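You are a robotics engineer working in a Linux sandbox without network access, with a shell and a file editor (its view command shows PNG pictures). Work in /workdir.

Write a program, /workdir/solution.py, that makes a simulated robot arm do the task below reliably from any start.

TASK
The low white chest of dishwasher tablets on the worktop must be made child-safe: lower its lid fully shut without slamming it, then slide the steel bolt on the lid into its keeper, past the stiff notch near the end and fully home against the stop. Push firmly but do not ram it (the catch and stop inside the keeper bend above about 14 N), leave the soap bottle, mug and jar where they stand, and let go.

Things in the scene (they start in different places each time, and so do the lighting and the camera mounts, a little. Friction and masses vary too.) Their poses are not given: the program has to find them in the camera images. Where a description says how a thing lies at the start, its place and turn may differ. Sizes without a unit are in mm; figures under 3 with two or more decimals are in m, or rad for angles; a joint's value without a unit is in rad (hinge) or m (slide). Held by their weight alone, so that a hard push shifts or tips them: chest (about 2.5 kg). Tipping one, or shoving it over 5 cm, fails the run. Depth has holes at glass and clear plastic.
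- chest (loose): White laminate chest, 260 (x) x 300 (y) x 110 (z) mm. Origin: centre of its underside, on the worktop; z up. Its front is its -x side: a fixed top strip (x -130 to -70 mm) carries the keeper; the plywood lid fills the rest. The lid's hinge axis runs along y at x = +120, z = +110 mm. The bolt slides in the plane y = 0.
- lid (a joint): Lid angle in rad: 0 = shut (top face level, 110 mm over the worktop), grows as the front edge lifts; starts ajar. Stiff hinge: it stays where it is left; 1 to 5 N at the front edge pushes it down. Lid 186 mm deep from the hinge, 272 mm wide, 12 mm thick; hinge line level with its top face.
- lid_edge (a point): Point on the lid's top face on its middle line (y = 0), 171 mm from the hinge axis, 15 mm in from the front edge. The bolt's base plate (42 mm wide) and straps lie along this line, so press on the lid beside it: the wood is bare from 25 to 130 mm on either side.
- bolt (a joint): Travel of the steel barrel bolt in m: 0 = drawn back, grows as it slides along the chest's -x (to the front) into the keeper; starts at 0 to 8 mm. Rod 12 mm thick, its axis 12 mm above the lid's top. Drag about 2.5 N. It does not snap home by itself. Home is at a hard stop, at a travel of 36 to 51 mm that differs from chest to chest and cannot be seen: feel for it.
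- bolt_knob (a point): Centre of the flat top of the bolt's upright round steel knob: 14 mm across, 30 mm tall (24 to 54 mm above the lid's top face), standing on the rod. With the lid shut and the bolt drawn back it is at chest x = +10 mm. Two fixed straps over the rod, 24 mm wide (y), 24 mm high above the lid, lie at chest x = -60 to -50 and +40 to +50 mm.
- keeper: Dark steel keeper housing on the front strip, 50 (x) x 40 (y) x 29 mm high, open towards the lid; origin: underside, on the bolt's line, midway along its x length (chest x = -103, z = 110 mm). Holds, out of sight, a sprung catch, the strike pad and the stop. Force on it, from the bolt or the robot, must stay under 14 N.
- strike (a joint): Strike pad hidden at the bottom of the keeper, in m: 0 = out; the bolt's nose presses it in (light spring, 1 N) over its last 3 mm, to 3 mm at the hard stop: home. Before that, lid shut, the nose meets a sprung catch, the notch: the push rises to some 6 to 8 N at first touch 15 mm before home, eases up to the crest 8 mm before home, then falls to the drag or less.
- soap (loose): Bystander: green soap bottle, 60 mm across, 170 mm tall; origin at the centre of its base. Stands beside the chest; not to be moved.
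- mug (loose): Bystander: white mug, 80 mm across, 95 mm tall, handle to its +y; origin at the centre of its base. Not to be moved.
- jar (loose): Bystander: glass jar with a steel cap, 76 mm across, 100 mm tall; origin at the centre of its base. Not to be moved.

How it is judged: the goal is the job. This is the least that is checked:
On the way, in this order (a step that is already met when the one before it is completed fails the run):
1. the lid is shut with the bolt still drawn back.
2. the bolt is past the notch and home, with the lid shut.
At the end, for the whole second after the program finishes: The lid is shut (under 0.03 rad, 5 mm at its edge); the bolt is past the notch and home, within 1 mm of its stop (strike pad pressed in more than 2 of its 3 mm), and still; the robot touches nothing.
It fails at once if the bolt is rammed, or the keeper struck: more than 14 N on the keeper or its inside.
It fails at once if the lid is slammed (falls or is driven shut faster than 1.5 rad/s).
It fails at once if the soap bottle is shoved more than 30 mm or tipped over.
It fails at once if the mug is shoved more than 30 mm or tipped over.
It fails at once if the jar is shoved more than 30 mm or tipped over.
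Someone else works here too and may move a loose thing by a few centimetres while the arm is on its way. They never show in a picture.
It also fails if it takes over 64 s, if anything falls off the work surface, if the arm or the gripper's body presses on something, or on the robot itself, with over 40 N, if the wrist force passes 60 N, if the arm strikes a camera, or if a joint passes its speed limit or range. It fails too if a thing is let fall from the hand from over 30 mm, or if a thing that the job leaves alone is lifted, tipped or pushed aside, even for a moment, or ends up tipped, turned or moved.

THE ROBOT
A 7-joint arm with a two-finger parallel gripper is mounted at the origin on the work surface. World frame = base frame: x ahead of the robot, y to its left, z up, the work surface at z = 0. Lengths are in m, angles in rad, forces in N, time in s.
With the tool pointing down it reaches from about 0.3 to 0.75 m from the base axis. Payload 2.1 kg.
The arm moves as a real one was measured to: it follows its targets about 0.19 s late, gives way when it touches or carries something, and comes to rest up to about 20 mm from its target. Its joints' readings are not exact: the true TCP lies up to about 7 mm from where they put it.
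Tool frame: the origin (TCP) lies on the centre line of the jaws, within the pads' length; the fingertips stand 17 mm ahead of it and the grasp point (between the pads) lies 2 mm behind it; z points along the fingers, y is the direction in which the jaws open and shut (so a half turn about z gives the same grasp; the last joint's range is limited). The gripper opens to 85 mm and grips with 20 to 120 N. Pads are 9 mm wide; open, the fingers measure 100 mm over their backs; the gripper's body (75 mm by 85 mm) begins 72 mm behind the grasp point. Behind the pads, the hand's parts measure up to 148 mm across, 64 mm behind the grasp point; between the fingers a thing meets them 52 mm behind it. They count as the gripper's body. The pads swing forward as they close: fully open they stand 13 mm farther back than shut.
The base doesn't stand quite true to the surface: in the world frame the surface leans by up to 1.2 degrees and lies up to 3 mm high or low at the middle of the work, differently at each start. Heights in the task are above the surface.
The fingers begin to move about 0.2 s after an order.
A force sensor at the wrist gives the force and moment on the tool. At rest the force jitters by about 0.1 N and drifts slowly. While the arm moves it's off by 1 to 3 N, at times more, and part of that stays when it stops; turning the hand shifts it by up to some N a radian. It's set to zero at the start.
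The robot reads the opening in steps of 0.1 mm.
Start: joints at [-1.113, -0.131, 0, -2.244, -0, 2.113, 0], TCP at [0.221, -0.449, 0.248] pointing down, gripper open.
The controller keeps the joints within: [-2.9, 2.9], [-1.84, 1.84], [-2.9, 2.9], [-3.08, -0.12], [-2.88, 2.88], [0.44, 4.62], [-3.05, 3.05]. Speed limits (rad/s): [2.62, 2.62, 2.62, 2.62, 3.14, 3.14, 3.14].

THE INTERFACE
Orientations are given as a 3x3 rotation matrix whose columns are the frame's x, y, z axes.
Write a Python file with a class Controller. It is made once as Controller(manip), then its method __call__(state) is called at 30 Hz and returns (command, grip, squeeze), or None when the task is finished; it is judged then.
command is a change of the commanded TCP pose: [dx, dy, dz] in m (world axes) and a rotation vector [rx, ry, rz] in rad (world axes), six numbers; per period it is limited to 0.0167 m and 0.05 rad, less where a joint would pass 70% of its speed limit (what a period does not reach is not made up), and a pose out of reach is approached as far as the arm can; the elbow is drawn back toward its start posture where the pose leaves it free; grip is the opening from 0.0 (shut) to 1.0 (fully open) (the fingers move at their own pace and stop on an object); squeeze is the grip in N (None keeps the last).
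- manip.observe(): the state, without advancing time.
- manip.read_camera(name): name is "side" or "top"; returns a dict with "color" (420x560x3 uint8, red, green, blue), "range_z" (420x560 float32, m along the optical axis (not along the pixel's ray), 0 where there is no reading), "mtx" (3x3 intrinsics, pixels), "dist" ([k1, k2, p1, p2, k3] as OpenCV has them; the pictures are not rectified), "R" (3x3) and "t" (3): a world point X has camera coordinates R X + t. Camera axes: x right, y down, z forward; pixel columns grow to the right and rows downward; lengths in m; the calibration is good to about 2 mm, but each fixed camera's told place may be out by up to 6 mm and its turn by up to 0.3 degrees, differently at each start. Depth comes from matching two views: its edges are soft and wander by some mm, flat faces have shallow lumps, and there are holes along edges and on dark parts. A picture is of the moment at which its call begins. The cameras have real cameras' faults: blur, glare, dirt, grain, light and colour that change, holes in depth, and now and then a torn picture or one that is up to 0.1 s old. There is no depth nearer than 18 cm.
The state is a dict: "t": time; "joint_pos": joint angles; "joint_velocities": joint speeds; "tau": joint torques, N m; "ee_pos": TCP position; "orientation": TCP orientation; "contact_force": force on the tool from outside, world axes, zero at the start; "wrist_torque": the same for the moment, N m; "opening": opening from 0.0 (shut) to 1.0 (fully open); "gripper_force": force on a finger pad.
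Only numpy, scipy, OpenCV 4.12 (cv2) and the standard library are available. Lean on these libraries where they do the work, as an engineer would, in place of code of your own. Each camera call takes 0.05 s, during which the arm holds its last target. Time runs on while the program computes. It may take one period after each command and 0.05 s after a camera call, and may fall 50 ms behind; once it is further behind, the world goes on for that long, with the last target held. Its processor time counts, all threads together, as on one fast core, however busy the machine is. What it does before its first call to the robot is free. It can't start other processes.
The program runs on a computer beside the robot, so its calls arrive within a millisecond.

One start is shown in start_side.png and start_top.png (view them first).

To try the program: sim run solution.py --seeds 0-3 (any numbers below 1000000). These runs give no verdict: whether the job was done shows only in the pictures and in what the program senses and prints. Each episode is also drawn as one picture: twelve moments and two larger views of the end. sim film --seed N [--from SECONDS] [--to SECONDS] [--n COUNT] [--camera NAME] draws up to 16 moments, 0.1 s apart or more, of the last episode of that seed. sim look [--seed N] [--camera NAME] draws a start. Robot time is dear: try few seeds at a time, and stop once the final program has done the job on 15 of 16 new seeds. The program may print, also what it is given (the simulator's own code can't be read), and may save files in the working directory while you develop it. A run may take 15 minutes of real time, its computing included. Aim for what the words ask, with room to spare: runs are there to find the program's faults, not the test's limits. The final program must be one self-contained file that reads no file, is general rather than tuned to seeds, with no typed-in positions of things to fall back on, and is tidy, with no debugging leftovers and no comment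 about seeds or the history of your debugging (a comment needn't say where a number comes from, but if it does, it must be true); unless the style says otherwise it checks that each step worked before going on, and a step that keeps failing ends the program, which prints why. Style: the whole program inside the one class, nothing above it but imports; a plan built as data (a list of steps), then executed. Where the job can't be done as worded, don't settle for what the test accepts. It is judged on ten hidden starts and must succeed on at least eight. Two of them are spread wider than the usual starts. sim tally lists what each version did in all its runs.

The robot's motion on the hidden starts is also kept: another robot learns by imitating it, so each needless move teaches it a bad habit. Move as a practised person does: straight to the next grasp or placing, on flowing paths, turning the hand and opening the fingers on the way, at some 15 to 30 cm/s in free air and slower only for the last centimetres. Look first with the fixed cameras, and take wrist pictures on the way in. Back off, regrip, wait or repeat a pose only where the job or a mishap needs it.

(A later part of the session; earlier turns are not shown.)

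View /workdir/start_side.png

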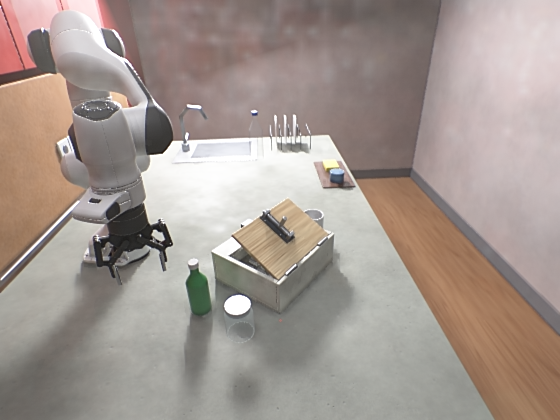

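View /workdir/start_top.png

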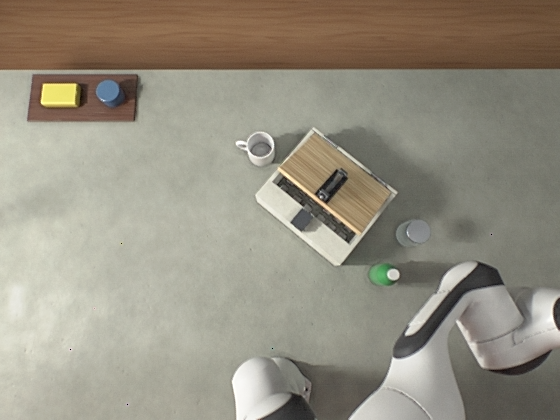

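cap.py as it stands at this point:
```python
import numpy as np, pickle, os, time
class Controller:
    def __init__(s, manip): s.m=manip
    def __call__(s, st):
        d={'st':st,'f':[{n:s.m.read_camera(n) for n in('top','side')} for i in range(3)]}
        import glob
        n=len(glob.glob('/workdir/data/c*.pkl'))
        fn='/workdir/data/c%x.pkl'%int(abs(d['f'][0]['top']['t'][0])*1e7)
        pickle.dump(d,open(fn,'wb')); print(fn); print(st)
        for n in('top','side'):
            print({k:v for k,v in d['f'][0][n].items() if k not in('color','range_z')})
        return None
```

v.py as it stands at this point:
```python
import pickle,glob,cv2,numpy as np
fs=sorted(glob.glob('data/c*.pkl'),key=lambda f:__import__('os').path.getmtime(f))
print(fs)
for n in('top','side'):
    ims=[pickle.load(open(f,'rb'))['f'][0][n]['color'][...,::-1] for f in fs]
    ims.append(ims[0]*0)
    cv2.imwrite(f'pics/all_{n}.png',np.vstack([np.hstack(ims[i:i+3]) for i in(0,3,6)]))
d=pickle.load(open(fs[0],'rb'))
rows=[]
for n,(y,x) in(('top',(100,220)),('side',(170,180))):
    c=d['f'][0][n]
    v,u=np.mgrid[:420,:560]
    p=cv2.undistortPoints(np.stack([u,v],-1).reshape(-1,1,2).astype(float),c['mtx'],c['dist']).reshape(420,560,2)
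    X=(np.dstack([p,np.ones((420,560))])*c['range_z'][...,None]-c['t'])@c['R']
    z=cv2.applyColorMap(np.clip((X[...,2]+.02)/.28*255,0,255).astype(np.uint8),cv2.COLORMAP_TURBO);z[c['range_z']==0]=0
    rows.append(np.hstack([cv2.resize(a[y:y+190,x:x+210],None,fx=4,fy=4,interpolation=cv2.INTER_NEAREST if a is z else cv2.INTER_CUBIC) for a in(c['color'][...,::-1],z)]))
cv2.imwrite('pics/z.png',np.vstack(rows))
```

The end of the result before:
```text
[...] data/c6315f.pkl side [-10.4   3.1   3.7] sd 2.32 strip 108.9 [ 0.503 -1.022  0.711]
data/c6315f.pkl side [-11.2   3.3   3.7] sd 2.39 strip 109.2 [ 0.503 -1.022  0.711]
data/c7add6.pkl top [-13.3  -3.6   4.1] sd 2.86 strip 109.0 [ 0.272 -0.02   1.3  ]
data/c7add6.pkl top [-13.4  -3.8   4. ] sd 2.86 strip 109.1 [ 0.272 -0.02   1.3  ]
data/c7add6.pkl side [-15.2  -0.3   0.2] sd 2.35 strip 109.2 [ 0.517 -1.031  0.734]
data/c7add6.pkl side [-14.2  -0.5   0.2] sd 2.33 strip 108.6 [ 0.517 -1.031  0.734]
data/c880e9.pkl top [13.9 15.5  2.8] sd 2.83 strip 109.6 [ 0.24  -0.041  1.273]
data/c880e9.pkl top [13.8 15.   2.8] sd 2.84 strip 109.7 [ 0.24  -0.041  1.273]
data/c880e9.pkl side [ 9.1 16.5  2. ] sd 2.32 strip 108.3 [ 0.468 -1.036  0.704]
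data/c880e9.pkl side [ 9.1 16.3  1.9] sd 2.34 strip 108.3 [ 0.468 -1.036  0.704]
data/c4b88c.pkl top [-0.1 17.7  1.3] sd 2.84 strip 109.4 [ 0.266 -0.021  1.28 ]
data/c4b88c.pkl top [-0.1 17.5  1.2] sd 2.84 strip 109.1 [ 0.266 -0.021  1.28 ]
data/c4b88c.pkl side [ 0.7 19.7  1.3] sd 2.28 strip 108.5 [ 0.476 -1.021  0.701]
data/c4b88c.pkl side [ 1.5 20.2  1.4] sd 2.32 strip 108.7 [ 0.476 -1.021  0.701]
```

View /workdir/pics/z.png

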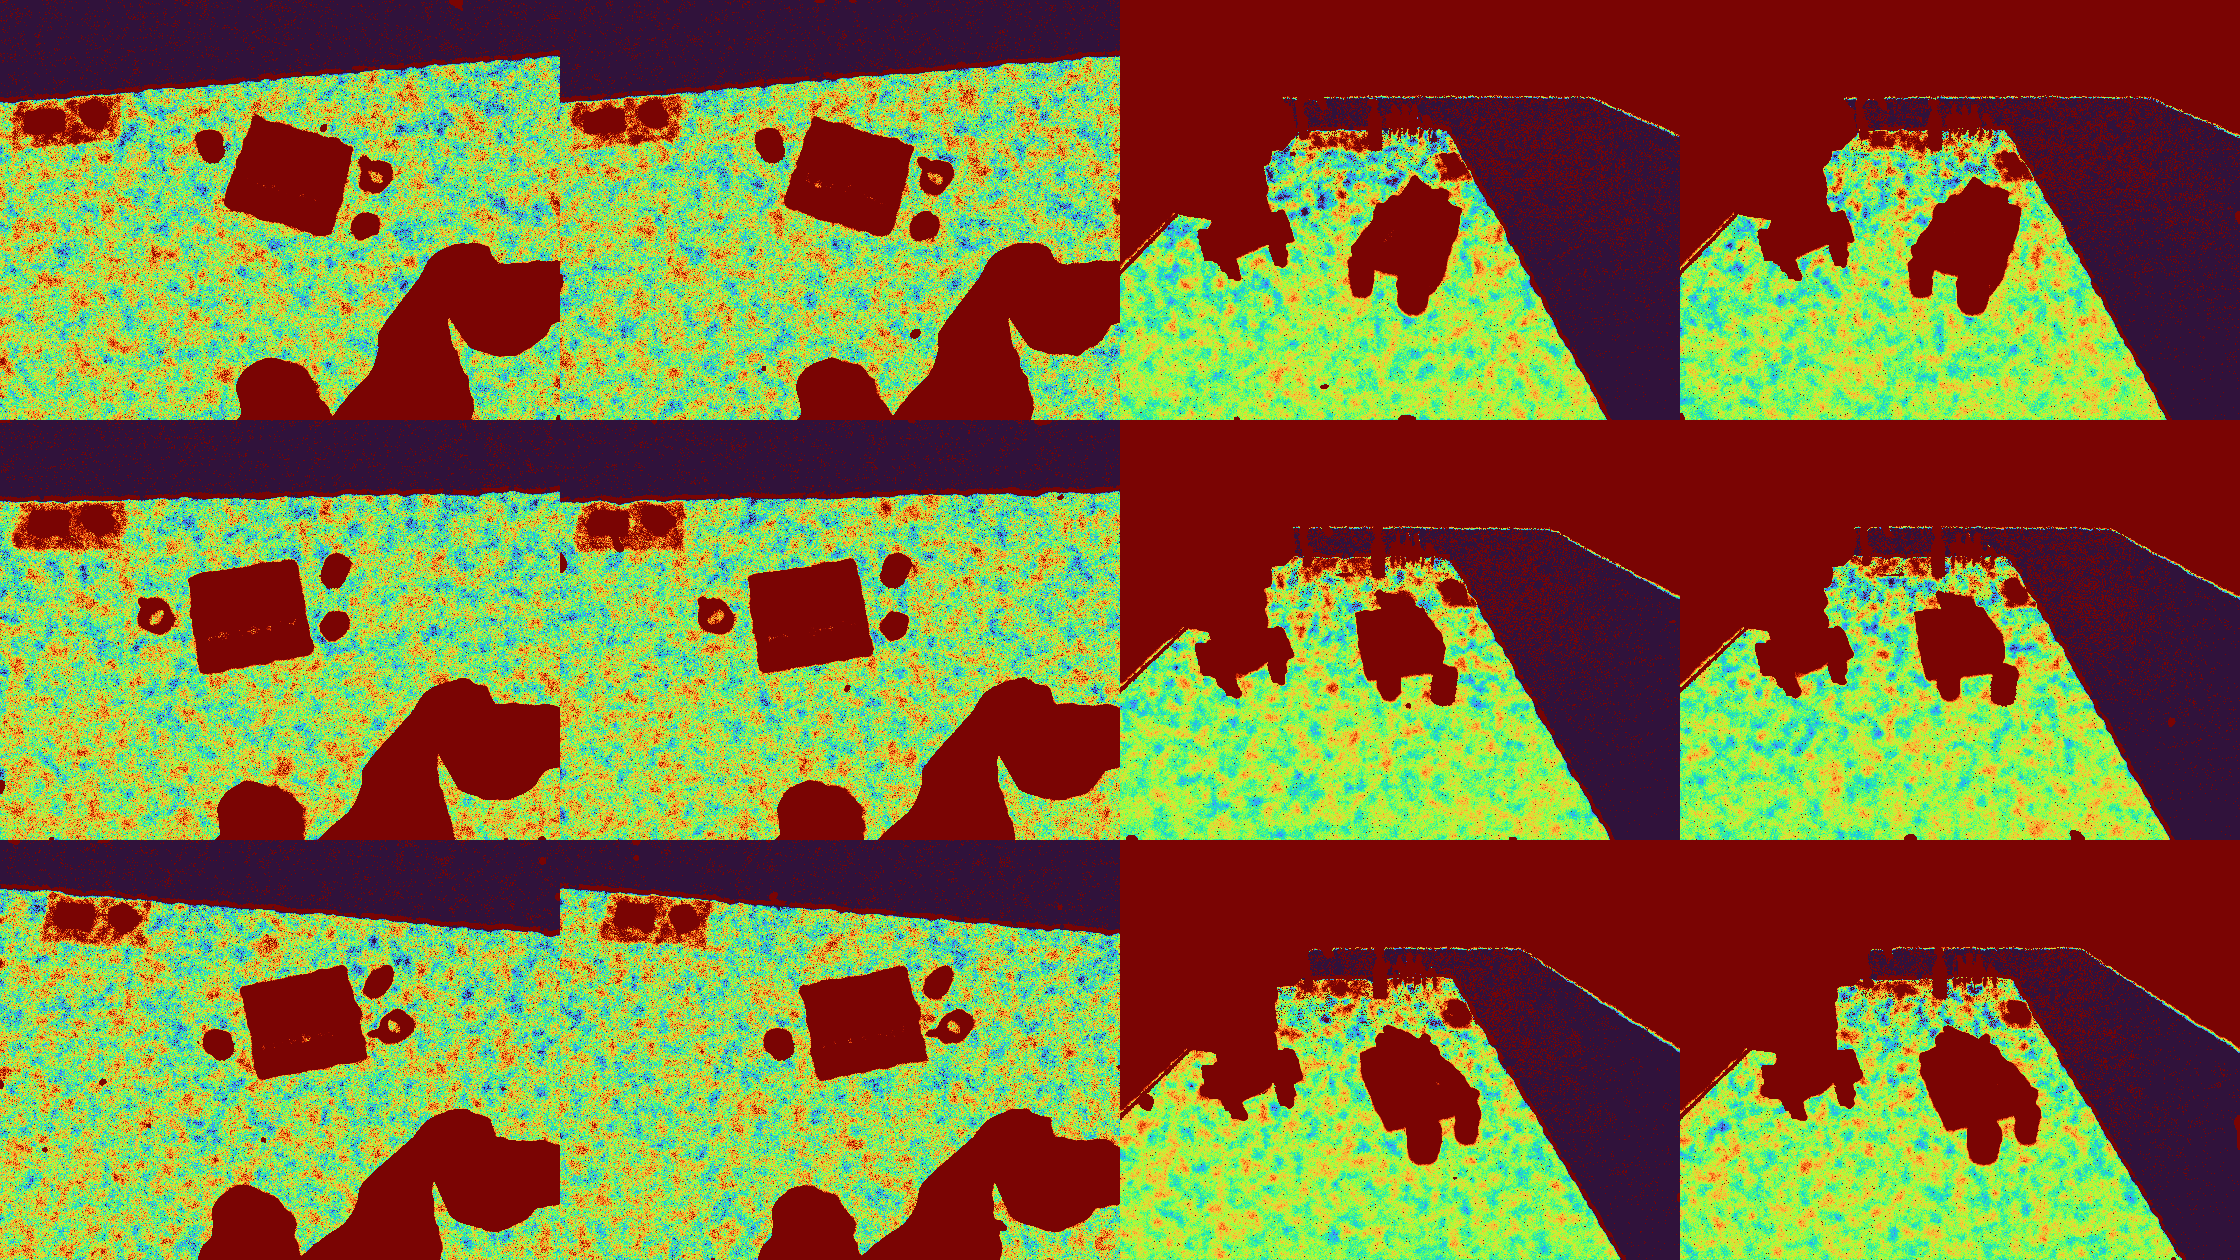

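```bash
cd /workdir; cat > per.py <<'E'
import cv2, numpy as np
from scipy.optimize import least_squares
from scipy.spatial.transform import Rotation
class P:
    CHEST=(0.130,0.150,0.110); HINGE=np.array([0.120,0,0.110]); LID=(0.186,0.136)
    def __init__(self):
        self.rays={}; self.table={}; self.rng=np.random.default_rng(0)
    def cloud(self,name,pic):
        if name not in self.rays:
            v,u=np.mgrid[:420:2,:560:2]
            px=np.stack([u,v],-1).reshape(-1,1,2).astype(np.float32)
            xy=cv2.undistortPoints(px,pic['mtx'],pic['dist']).reshape(*u.shape,2)
            self.rays[name]=np.dstack([xy,np.ones(u.shape)])@pic['R']
        depth=pic['range_z'][::2,::2]
        eye=-pic['t']@pic['R']
        pts=eye+self.rays[name]*depth[...,None]
        pts[depth==0]=np.nan
        if name not in self.table:
            p=pts[::2,::2].reshape(-1,3)
            p=p[(abs(p[:,2])<.03)&(np.hypot(p[:,0],p[:,1])<.85)&(p[:,0]>.2)]
            A=np.c_[p[:,:2],np.ones(len(p))]; k=np.ones(len(p),bool)
            for tol in (.012,.008,.006,.006):
                c=np.linalg.lstsq(A[k],p[k,2],rcond=None)[0]; k=abs(A@c-p[:,2])<tol
            self.table[name]=c
        return pts
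    def frame(self,name,pose):
        a,b,c=self.table[name]
        z=np.array([-a,-b,1.]);z/=np.linalg.norm(z)
        y=np.cross(z,[np.cos(pose[2]),np.sin(pose[2]),0]);y/=np.linalg.norm(y)
        return np.array([pose[0],pose[1],a*pose[0]+b*pose[1]+c]),np.column_stack([np.cross(y,z),y,z])
    def coarse(self,pts):
        a,b,c=self.table['top']
        h=pts[...,2]-a*pts[...,0]-b*pts[...,1]-c
        m=((h>.122)&(h<.30)).astype(np.uint8)
        n,lab,st,_=cv2.connectedComponentsWithStats(m,connectivity=4)
        best=None
        for i in np.flatnonzero(st[:,4]>150):
            if i==0: continue
            p=np.c_[pts[lab==i][:,:2],h[lab==i]]
            tri=p[self.rng.integers(len(p),size=(60,3))]
            nn=np.cross(tri[:,1]-tri[:,0],tri[:,2]-tri[:,0]); nn/=np.linalg.norm(nn,axis=1,keepdims=True)+1e-12
            inl=(abs(p@nn.T-(nn*tri[:,0]).sum(1))<.005)&(abs(nn[:,2])>.3)
            q=p[inl[:,inl.sum(0).argmax()]]
            if len(q)<120: continue
            co=np.linalg.lstsq(np.c_[q[:,:2],np.ones(len(q))],q[:,2],rcond=None)[0]
            s=np.hypot(*co[:2]); ex=-co[:2]/s; ey=np.array([-ex[1],ex[0]])
            lo,hi=np.percentile(q[:,:2]@ey,[2,98])
            if abs(hi-lo-.262)>.05: continue
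            xy=ex*((co[2]-.11)/s-.12)+ey*(lo+hi)/2
            if best is None or len(q)>best[0]: best=len(q),np.array([*xy,np.arctan2(ex[1],ex[0]),np.arctan(s)])
        return None if best is None else best[1]
    def faces(self,ang):
        # centre, u, v, half sizes
        X,Y,Z=np.eye(3); d=np.array([-np.cos(ang),0,np.sin(ang)])
        F=[(self.HINGE+.093*d,-d,Y,.093,.136),
           ((-.1,0,.11),X,Y,.03,.15),((-.103,0,.139),X,Y,.025,.02),
           ((0,-.143,.11),X,Y,.13,.007),((0,.143,.11),X,Y,.13,.007),
           ((.13,0,.055),Y,Z,.15,.055),((-.13,0,.055),Z,Y,.055,.15),((0,.15,.055),Z,X,.055,.13),((0,-.15,.055),X,Z,.13,.055)]
        c,u,v,a,b=[np.array(k,float) for k in zip(*F)]
        return c,np.stack([u,v,np.cross(u,v)],1),np.c_[a,b,0*a]
    def fit_depth(self,name,pic,pts,pose):
        eye=-pic['t']@pic['R']
        p=pts.reshape(-1,3); p=p[(abs(p[:,0]-pose[0])<.25)&(abs(p[:,1]-pose[1])<.25)&(p[:,2]>.03)&(p[:,2]<.3)]
        p=p[::1+len(p)//1200]
        pose=pose.copy()
        for tol in (.04,.025,.015,.01,.007,.006,.006):
            o,R=self.frame(name,pose); c,A,H=self.faces(pose[3])
            q=(p-o)@R; e=(eye-o)@R
            L=(q@A.reshape(-1,3).T).reshape(len(q),-1,3)-np.einsum('fij,fj->fi',A,c)
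            D=L-np.clip(L,-H,H); d=np.linalg.norm(D,axis=2)
            d[:,((e-c)*A[:,2]).sum(1)<0.02]=1
            f=d.argmin(1); i=np.arange(len(q)); r=d[i,f]
            n=np.einsum('ni,nij->nj',D[i,f],A[f])/(r[:,None]+1e-9)
            w=np.clip(1-(r/(2*tol))**2,0,1)
            hq=q-self.HINGE
            J=np.c_[n[:,:2],q[:,0]*n[:,1]-q[:,1]*n[:,0],(f==0)*(n[:,0]*hq[:,2]-n[:,2]*hq[:,0])]
            s=np.linalg.lstsq(J*w[:,None],r*w,rcond=None)[0]
            pose+=np.r_[R[:2,:2]@s[:2],s[2:]]
        return pose,(r<.006).mean()
    def edges(self,ang):
        d=np.array([-np.cos(ang),0,np.sin(ang)]); n=np.array([np.sin(ang),0,np.cos(ang)]); Y=np.array([0,1.,0]); H=self.HINGE
        E=[]
        for s in(-1,1):
            E+=[((-.125,s*.15,.11),(.125,s*.15,.11),24),(H+.02*d+s*.136*Y,H+.18*d+s*.136*Y,16),
                ((-.126,s*.02,.139),(-.08,s*.02,.139),6),(H+.075*d+s*.021*Y+.002*n,H+.175*d+s*.021*Y+.002*n,10),
                ((s*.13,-.145,.11),(s*.13,.145,.11),24),
                (H+.186*d+s*.03*Y,H+.186*d+s*.13*Y,8),((-.07,s*.03,.11),(-.07,s*.13,.11),8)]
        p=np.vstack([np.linspace(a,b,k) for a,b,k in E]); t=np.vstack([np.tile(np.subtract(b,a),(k,1)) for a,b,k in E])
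        return p,t/np.linalg.norm(t,axis=1,keepdims=True)
    def project(self,name,pic,pose,q):
        o,R=self.frame(name,pose)
        return cv2.projectPoints(o+q@R.T,cv2.Rodrigues(pic['R'])[0],pic['t'],pic['mtx'],pic['dist'])[0][:,0]
if __name__=='__main__':
    import pickle,glob,os,time
    np.set_printoptions(precision=1,suppress=True)
    rows=[]
    for f in sorted(glob.glob('data/c*.pkl'),key=os.path.getmtime):
        d=pickle.load(open(f,'rb')); r=[]
        for k in range(3):
            s=P(); t0=time.time(); c={n:s.cloud(n,d['f'][k][n]) for n in('top','side')}
            p0=s.coarse(c['top']); t1=time.time(); out=[]
            for n in c:
                pic=d['f'][k][n]
                p,q=s.fit_depth(n,pic,c[n],p0); out+=[p*1000,round(q,2)]
                if k==0:
                    uv=s.project(n,pic,p,s.edges(p[3])[0]); cx,cy=(uv.mean(0)-80).astype(int)
                    im=cv2.resize(pic['color'][cy:cy+160,cx:cx+160,::-1],None,fx=3,fy=3,interpolation=cv2.INTER_CUBIC)
                    for u in uv: cv2.circle(im,tuple(((u-[cx,cy]+.5)*3-.5).round().astype(int)),1,(0,0,255),-1)
                    r.append(im)
            print(p0*1000,*out,out[0]-out[2],round(t1-t0,3),round(time.time()-t1,3))
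        rows.append(np.hstack(r))
    cv2.imwrite('pics/z.png',np.vstack([np.hstack(rows[i:i+2]) for i in(0,2,4,6)]))
E
OMP_NUM_THREADS=1 python3 per.py
```

View /workdir/pics/z.png

```text
[ 588.8  -69.9 -393.6  576.8] [ 592.3  -66.5 -389.   567.3] 0.66 [ 586.6  -60.4 -380.5  581.3] 0.7 [  5.7  -6.2  -8.5 -14. ] 0.028 0.018
[ 593.5  -71.7 -410.7  558.3] [ 590.3  -69.6 -399.9  571.3] 0.66 [ 587.2  -61.1 -381.4  580.8] 0.69 [  3.1  -8.5 -18.5  -9.5] 0.018 0.01
[ 589.7  -69.8 -392.6  565.5] [ 592.   -65.4 -394.3  568.1] 0.65 [ 586.2  -61.3 -381.1  582.2] 0.68 [  5.8  -4.2 -13.2 -14.2] 0.017 0.009
[539.9  52.5 157.6 511.6] [538.3  55.6 155.3 518.3] 0.71 [530.9  53.2 158.3 516.2] 0.7 [ 7.4  2.4 -3.   2.1] 0.018 0.015
[540.5  50.6 153.8 512.4] [538.8  55.3 153.6 516.3] 0.72 [530.5  52.1 150.3 512.8] 0.7 [8.3 3.2 3.4 3.5] 0.017 0.01
[539.3  52.6 164.5 514.7] [539.2  46.7 163.5 520. ] 0.72 [531.7  52.1 146.4 520. ] 0.69 [ 7.5 -5.4 17.1  0.1] 0.018 0.009
[553.8 -69.  298.8 552.3] [550.3 -47.5 294.  554.9] 0.63 [559.8 -60.4 281.4 551.2] 0.64 [-9.5 12.9 12.6  3.7] 0.016 0.013
[553.8 -68.5 310.6 554.2] [555.8 -65.7 304.2 558.8] 0.7 [558.4 -60.8 285.4 550.5] 0.62 [-2.6 -4.9 18.8  8.3] 0.015 0.008
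[555.3 -68.8 295.3 550.5] [557.4 -69.8 293.3 558.2] 0.69 [558.6 -60.7 279.  558.6] 0.63 [-1.2 -9.2 14.2 -0.3] 0.015 0.009
[584.8  59.9  34.  378. ] [583.7  59.7  37.6 373.4] 0.71 [588.8  44.8  42.2 385.8] 0.69 [ -5.1  14.9  -4.6 -12.4] 0.016 0.014
[585.   60.2  39.2 381.6] [582.8  56.1  34.9 379. ] 0.72 [588.2  45.1  40.7 381.3] 0.72 [-5.4 11.  -5.8 -2.3] 0.015 0.009
[581.7  60.2  54.9 382.8] [583.6  62.   41.4 370.5] 0.71 [588.4  45.1  37.6 382.7] 0.73 [ -4.8  16.9   3.8 -12.2] 0.015 0.009
[ 580.8 -131.    25.3  374. ] [ 577.7 -127.9   33.2  376.7] 0.72 [ 578.7 -126.3   22.2  391. ] 0.7 [ -1.   -1.6  11.  -14.3] 0.016 0.012
[ 583.7 -129.8   49.8  370. ] [ 579.  -128.5   42.3  377.3] 0.72 [ 581.4 -125.8   22.7  379.2] 0.71 [-2.3 -2.8 19.6 -1.9] 0.016 0.008
[ 578.6 -131.2   25.2  379.7] [ 578.6 -130.1   36.8  375.2] 0.73 [ 580.5 -126.2   19.4  385.6] 0.7 [ -1.9  -3.9  17.4 -10.4] 0.017 0.009
[583.2   3.8 -20.3 661.4] [582.2   2.3 -15.5 654. ] 0.64 [586.1   7.1  -4.1 662.4] 0.66 [ -3.9  -4.8 -11.4  -8.5] 0.016 0.015
[582.2   4.7 -26.4 664.2] [581.8   4.  -21.8 652.3] 0.63 [585.5   7.4 -13.3 667.5] 0.64 [ -3.7  -3.4  -8.5 -15.3] 0.016 0.01
[582.5   4.2 -28.6 670.2] [582.2  41.5 -21.8 662.6] 0.53 [585.5   6.9 -17.5 671.7] 0.66 [-3.3 34.6 -4.3 -9.1] 0.016 0.01
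[561.9 186.8  25.2 539.5] [563.5 192.3  26.1 541.8] 0.72 [561.1 192.4  18.7 551.2] 0.58 [ 2.4 -0.1  7.4 -9.4] 0.016 0.014
[564.3 186.4  24.2 531.3] [563.6 191.1  23.3 547. ] 0.71 [561.1 192.6  21.3 537.6] 0.59 [ 2.5 -1.5  2.   9.4] 0.016 0.009
[559.4 186.2  22.3 551. ] [563.7 191.1  21.2 541.9] 0.71 [561.6 192.6  26.1 549.9] 0.57 [ 2.1 -1.5 -4.9 -8. ] 0.016 0.009
[ 538.4  -20.9 -182.9  500.6] [ 540.6  -18.  -176.1  492. ] 0.67 [ 539.   -14.8 -176.1  505.4] 0.64 [  1.6  -3.2  -0.  -13.4] 0.016 0.013
[ 543.   -21.3 -161.   484.7] [ 542.5  -11.8 -175.2  491. ] 0.7 [ 540.7  -14.5 -181.6  490. ] 0.66 [1.8 2.7 6.5 1. ] 0.017 0.008
[ 543.1  -21.9 -171.8  487.9] [ 542.2  -14.7 -180.   492. ] 0.67 [ 542.   -15.2 -189.9  490.7] 0.66 [0.1 0.5 9.9 1.4] 0.016 0.008
```

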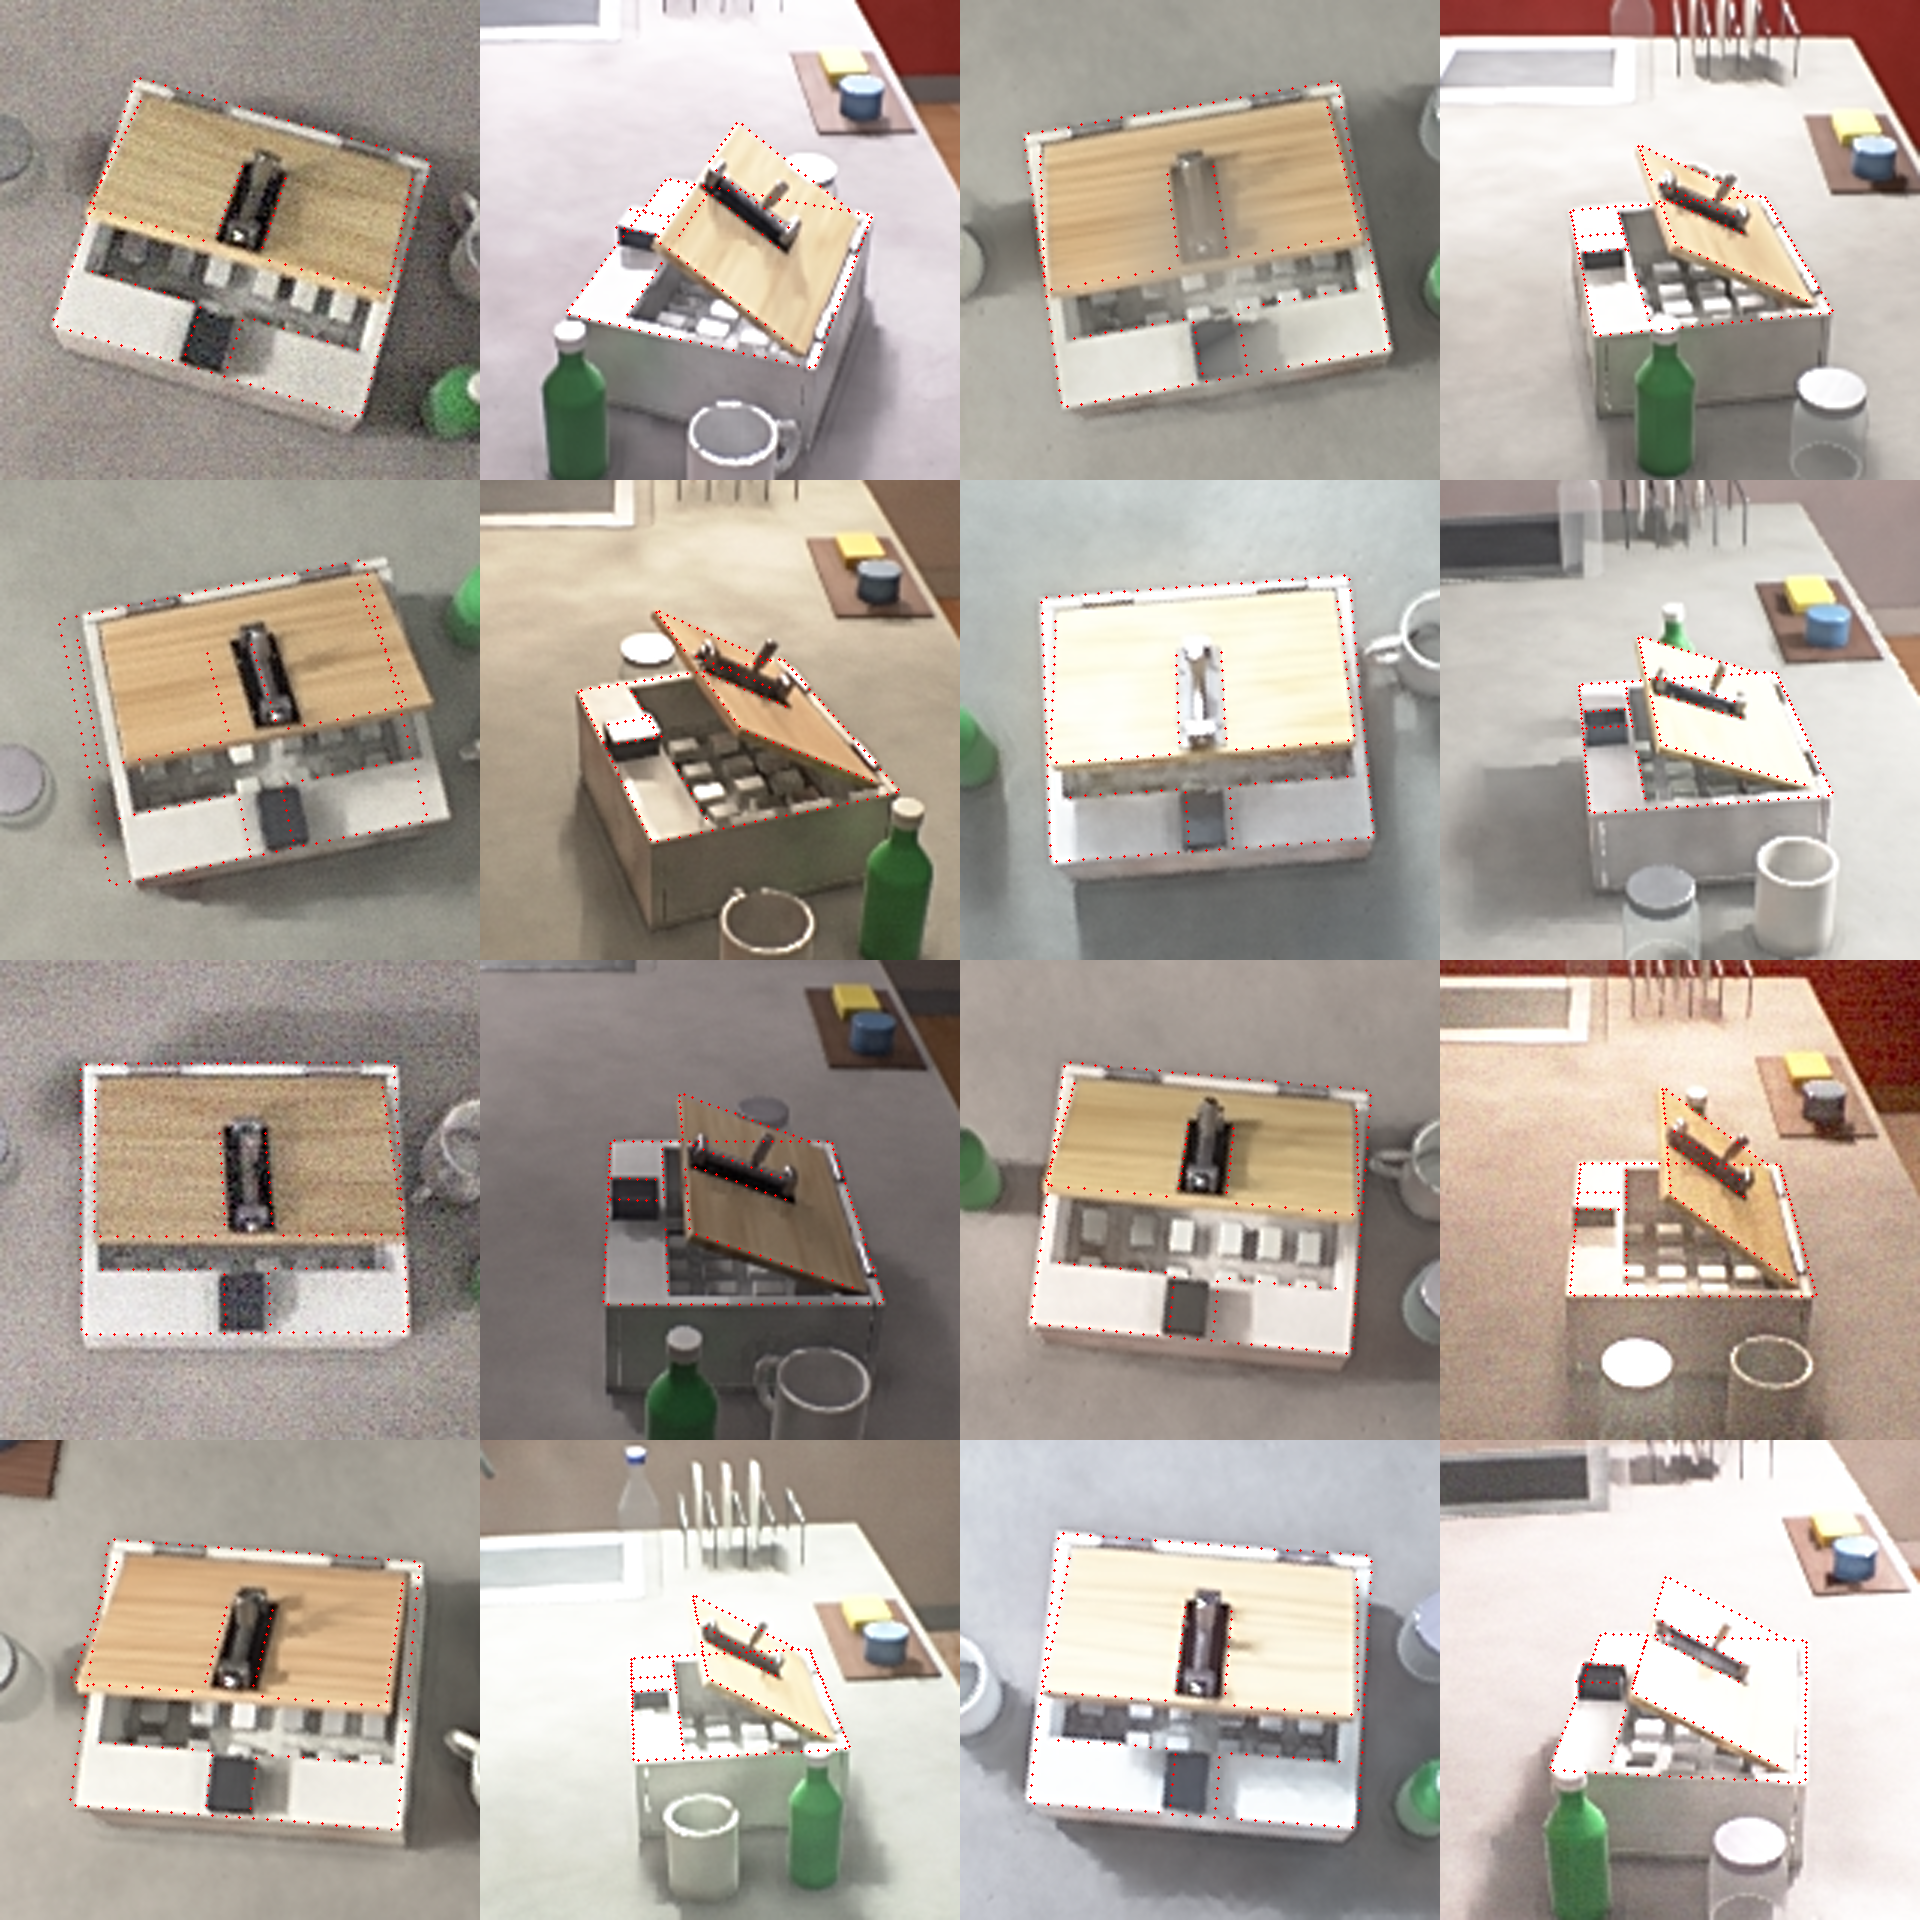

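```bash
cd /workdir; cat > solution.py <<'E'
from collections import deque

import cv2
import numpy as np
from scipy.interpolate import BSpline
from scipy.ndimage import map_coordinates
from scipy.spatial.transform import Rotation


class Controller:
    TOP = 0.110
    HINGE = np.array([0.120, 0.0, 0.110])
    TIP = 0.017
    GAP = 0.010 / 0.085
    LAG = 0.19
    DT = 1 / 30
    ACCEL = 0.5

    def __init__(self, manip):
        self.manip = manip
        self.rng = np.random.default_rng(0)
        self.rays, self.table = {}, {}
        self.run = self.execute()
        self.phase = ''

    def __call__(self, state):
        self.state = state
        return next(self.run, None)

    def execute(self):
        s = self.state
        self.cmd, self.cmd_rot = s["ee_pos"].copy(), Rotation.from_matrix(s["orientation"])
        self.ref, self.rot = self.cmd.copy(), self.cmd_rot
        self.trim, self.trim_rot = np.zeros(3), np.zeros(3)
        self.past = deque(maxlen=20)
        self.speed = 0.0
        self.find()
        self.state = self.manip.observe()
        self.clock = self.state["t"]
        self.dt = self.DT
        ang = self.lid
        self.phase = 'fly'
        p0 = self.local(self.ref)
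        side = -0.06
        above = self.on_lid(ang + 0.2, side)
        normal = np.array([np.sin(ang) * .5, 0, 1])
        hi = above[2] + 0.04
        yield from self.glide([p0, p0 * .6 + above * .4 + [0, 0, hi - .6 * p0[2] - .4 * above[2]], above + [0, 0, .07], above], 0.28, 0.07, turn=True)
        self.phase = 'lid'
        f0 = self.force()
        arc = [self.on_lid(a, side) for a in np.linspace(ang + .2, 0.08, 8)]
        yield from self.glide(arc, 0.07, 0.025, learn=(1, 1, 0))
        p = arc[-1].copy()
        self.phase = 'seat'
        while (self.force() - f0)[2] < 12 and p[2] > self.TOP - 0.04:
            p[2] -= 0.025 * self.dt
            yield from self.tick(p, (1, 1, 0))
        z = self.local(self.state["ee_pos"])[2]
        print('shut z', z - self.TIP, 'ref', p[2] - self.TIP)
        self.phase = 'hop'
        self.speed = 0
        h = z + 0.035
        yield from self.glide([p, [p[0], p[1], h], [0.05, side, h], [0.055, 0, h], [0.036, 0, h]], 0.15, 0.015)
        self.phase = 'push'
        p = np.array([0.036, 0, h])
        for i in range(20):
            yield from self.tick(p, (1, 1, 1))
        f0 = self.force()
        while p[0] > -0.09:
            p[0] -= 0.015 * self.dt
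            yield from self.tick(p, (0, 1, 1))
            if (self.force() - f0)[0] > 10.5:
                break
        self.phase = 'hold'
        for i in range(15):
            yield from self.tick(p, (0, 0, 0))
        self.phase = 'leave'
        self.speed = 0
        q = self.local(self.state["ee_pos"])
        yield from self.glide([p, q + [.015, 0, 0], q + [.02, 0, .03], q + [.02, 0, .09]], 0.15, 0.0, learn=(0, 0, 0))
        for i in range(10):
            yield from self.tick(self.local(self.ref), (0, 0, 0))

    def on_lid(self, angle, y):
        return self.HINGE + [-0.145 * np.cos(angle), y, 0.145 * np.sin(angle) + self.TIP]

    def local(self, p):
        return (p - self.origin) @ self.axes

    def force(self):
        return self.state["contact_force"] @ self.axes

    def glide(self, points, top, end, turn=False, learn=(1, 1, 1)):
        n = len(points)
        k = min(3, n - 1)
        curve = BSpline(np.r_[[0] * k, np.linspace(0, 1, n - k + 1), [1] * k], np.array(points, float), k)(np.linspace(0, 1, 200))
        along = np.r_[0, np.cumsum(np.linalg.norm(np.diff(curve, axis=0), axis=1))]
        start = self.rot
        swing = (Rotation.from_matrix(self.axes * [1, -1, -1]) * start.inv()).as_rotvec()
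        s = 0.0
        while s < along[-1]:
            self.speed = min(self.speed + self.ACCEL * self.dt, top, np.sqrt(end ** 2 + 2 * self.ACCEL * (along[-1] - s)))
            s += self.speed * self.dt
            if turn:
                u = min(1, s / along[-1] / 0.9)
                self.rot = Rotation.from_rotvec(swing * u) * start
            yield from self.tick(np.array([np.interp(s, along, c) for c in curve.T]), learn)

    def tick(self, p, learn):
        s = self.state
        self.ref = self.origin + self.axes @ p
        self.past.append((s["t"], *self.ref, *self.rot.as_quat()))
        past = np.array(self.past)
        due = np.array([np.interp(s["t"] - self.LAG, past[:, 0], c) for c in past.T[1:4]])
        due_rot = Rotation.from_quat(past[np.abs(past[:, 0] - s["t"] + self.LAG).argmin(), 4:])
        self.trim += 1.5 * self.dt * self.axes @ (np.array(learn) * ((due - s["ee_pos"]) @ self.axes))
        self.trim_rot += 1.0 * self.dt * (due_rot * Rotation.from_matrix(s["orientation"]).inv()).as_rotvec()
        move = self.ref + self.trim - self.cmd
        move *= min(1, 0.016 / (np.linalg.norm(move) + 1e-12))
        turn = (Rotation.from_rotvec(self.trim_rot) * self.rot * self.cmd_rot.inv()).as_rotvec()
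        turn *= min(1, 0.045 / (np.linalg.norm(turn) + 1e-12))
        self.cmd, self.cmd_rot = self.cmd + move, Rotation.from_rotvec(turn) * self.cmd_rot
        yield np.r_[move, turn], self.GAP, 60.0
        self.dt, self.clock = min(self.state["t"] - self.clock, 0.1), self.state["t"]

    def find(self):
        pics = {n: self.manip.read_camera(n) for n in ("top", "side")}
        pts = {n: self.cloud(n, pics[n]) for n in pics}
        top = self.coarse(pts["top"])
        side, q = self.fit_depth("side", pics["side"], pts["side"], top)
        print(top, side, q)
        pose = (top + side) / 2
        fr = [self.frame(n, pose) for n in pics]
        self.origin = (fr[0][0] + fr[1][0]) / 2
        self.axes = Rotation.from_matrix([f[1] for f in fr]).mean().as_matrix()
        self.lid = pose[3]

E
sed -n '/def cloud/,/^if __name__/p' per.py | head -n -1 >> solution.py
cat > mk.sh <<'E'
cat solution.py - > dev.py <<'F'

import pickle as _pk
_C=Controller
class _M:
    def __init__(s,m): s.m=m; s.pics=[]
    def observe(s): return s.m.observe()
    def read_camera(s,n):
        t=s.m.observe()['t']; p=s.m.read_camera(n); s.pics.append((t,n,p)); return p
class Controller(_C):
    def __init__(s,m):
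        s.mm=_M(m); _C.__init__(s,s.mm); s.log=[]
    def __call__(s,st):
        r=_C.__call__(s,st)
        if hasattr(s,'axes'): s.log.append(dict(st,cmd=s.cmd.copy(),ref=s.ref.copy(),origin=s.origin.copy(),axes=s.axes.copy(),phase=getattr(s,'phase','')))
        if r is None:
            for n in('top','side'): s.mm.read_camera(n)
            fn='/workdir/data/r%x.pkl'%int(abs(s.mm.pics[0][2]['t'][0])*1e7)
            _pk.dump((s.log,s.mm.pics),open(fn,'wb')); print(fn)
        return r
F
E
cat > pl.py <<'E'
import pickle,sys,numpy as np
from scipy.spatial.transform import Rotation as Ro
np.set_printoptions(precision=1,suppress=True,linewidth=200,formatter={'float':lambda x:'%6.1f'%x})
L,_=pickle.load(open(sys.argv[1],'rb')); k=int(sys.argv[2]); t0=float(sys.argv[3]) if len(sys.argv)>3 else 0; t1=float(sys.argv[4]) if len(sys.argv)>4 else 99
for l in L[::k]:
    if not t0<=l['t']<=t1: continue
    A=l['axes'];o=l['origin'];f=lambda p:(p-o)@A*1000
    print('%5.2f %-6s'%(l['t'],l['phase'][:6]),'ref',f(l['ref']),'ee',f(l['ee_pos']),'c-e',f(l['cmd'])-f(l['ee_pos']),'F',l['contact_force']@A,'Mz%5.0f'%((l['wrist_torque']@A)[2]*1000),'rot',Ro.from_matrix(A.T@l['orientation']*[1,-1,-1]).as_rotvec()*1000,'%.1f'%(l['opening']*85))
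E
sh mk.sh; sim run dev.py --seeds 0; ls pics
```

```text
seed 0: ran (18.53 s)
  peaks (forces smoothed over 0.04 s; joint_speed as a share of its limit): {'wrist_N': 15.25, 'joint_speed': 0.22}
  printed:
    [0.53987238 0.05252087 0.15764421 0.5116376 ] [0.53078591 0.05335343 0.15975467 0.51491745] 0.7061143984220908
    shut z 0.11436910224162171 ref 0.09325263062553009
    /workdir/data/r1e0d2.pkl
seed 0 drawn, picture: /workdir/pics/film_9_0.png
1 run
all_side.png
all_top.png
film_9_0.png
z.png
```

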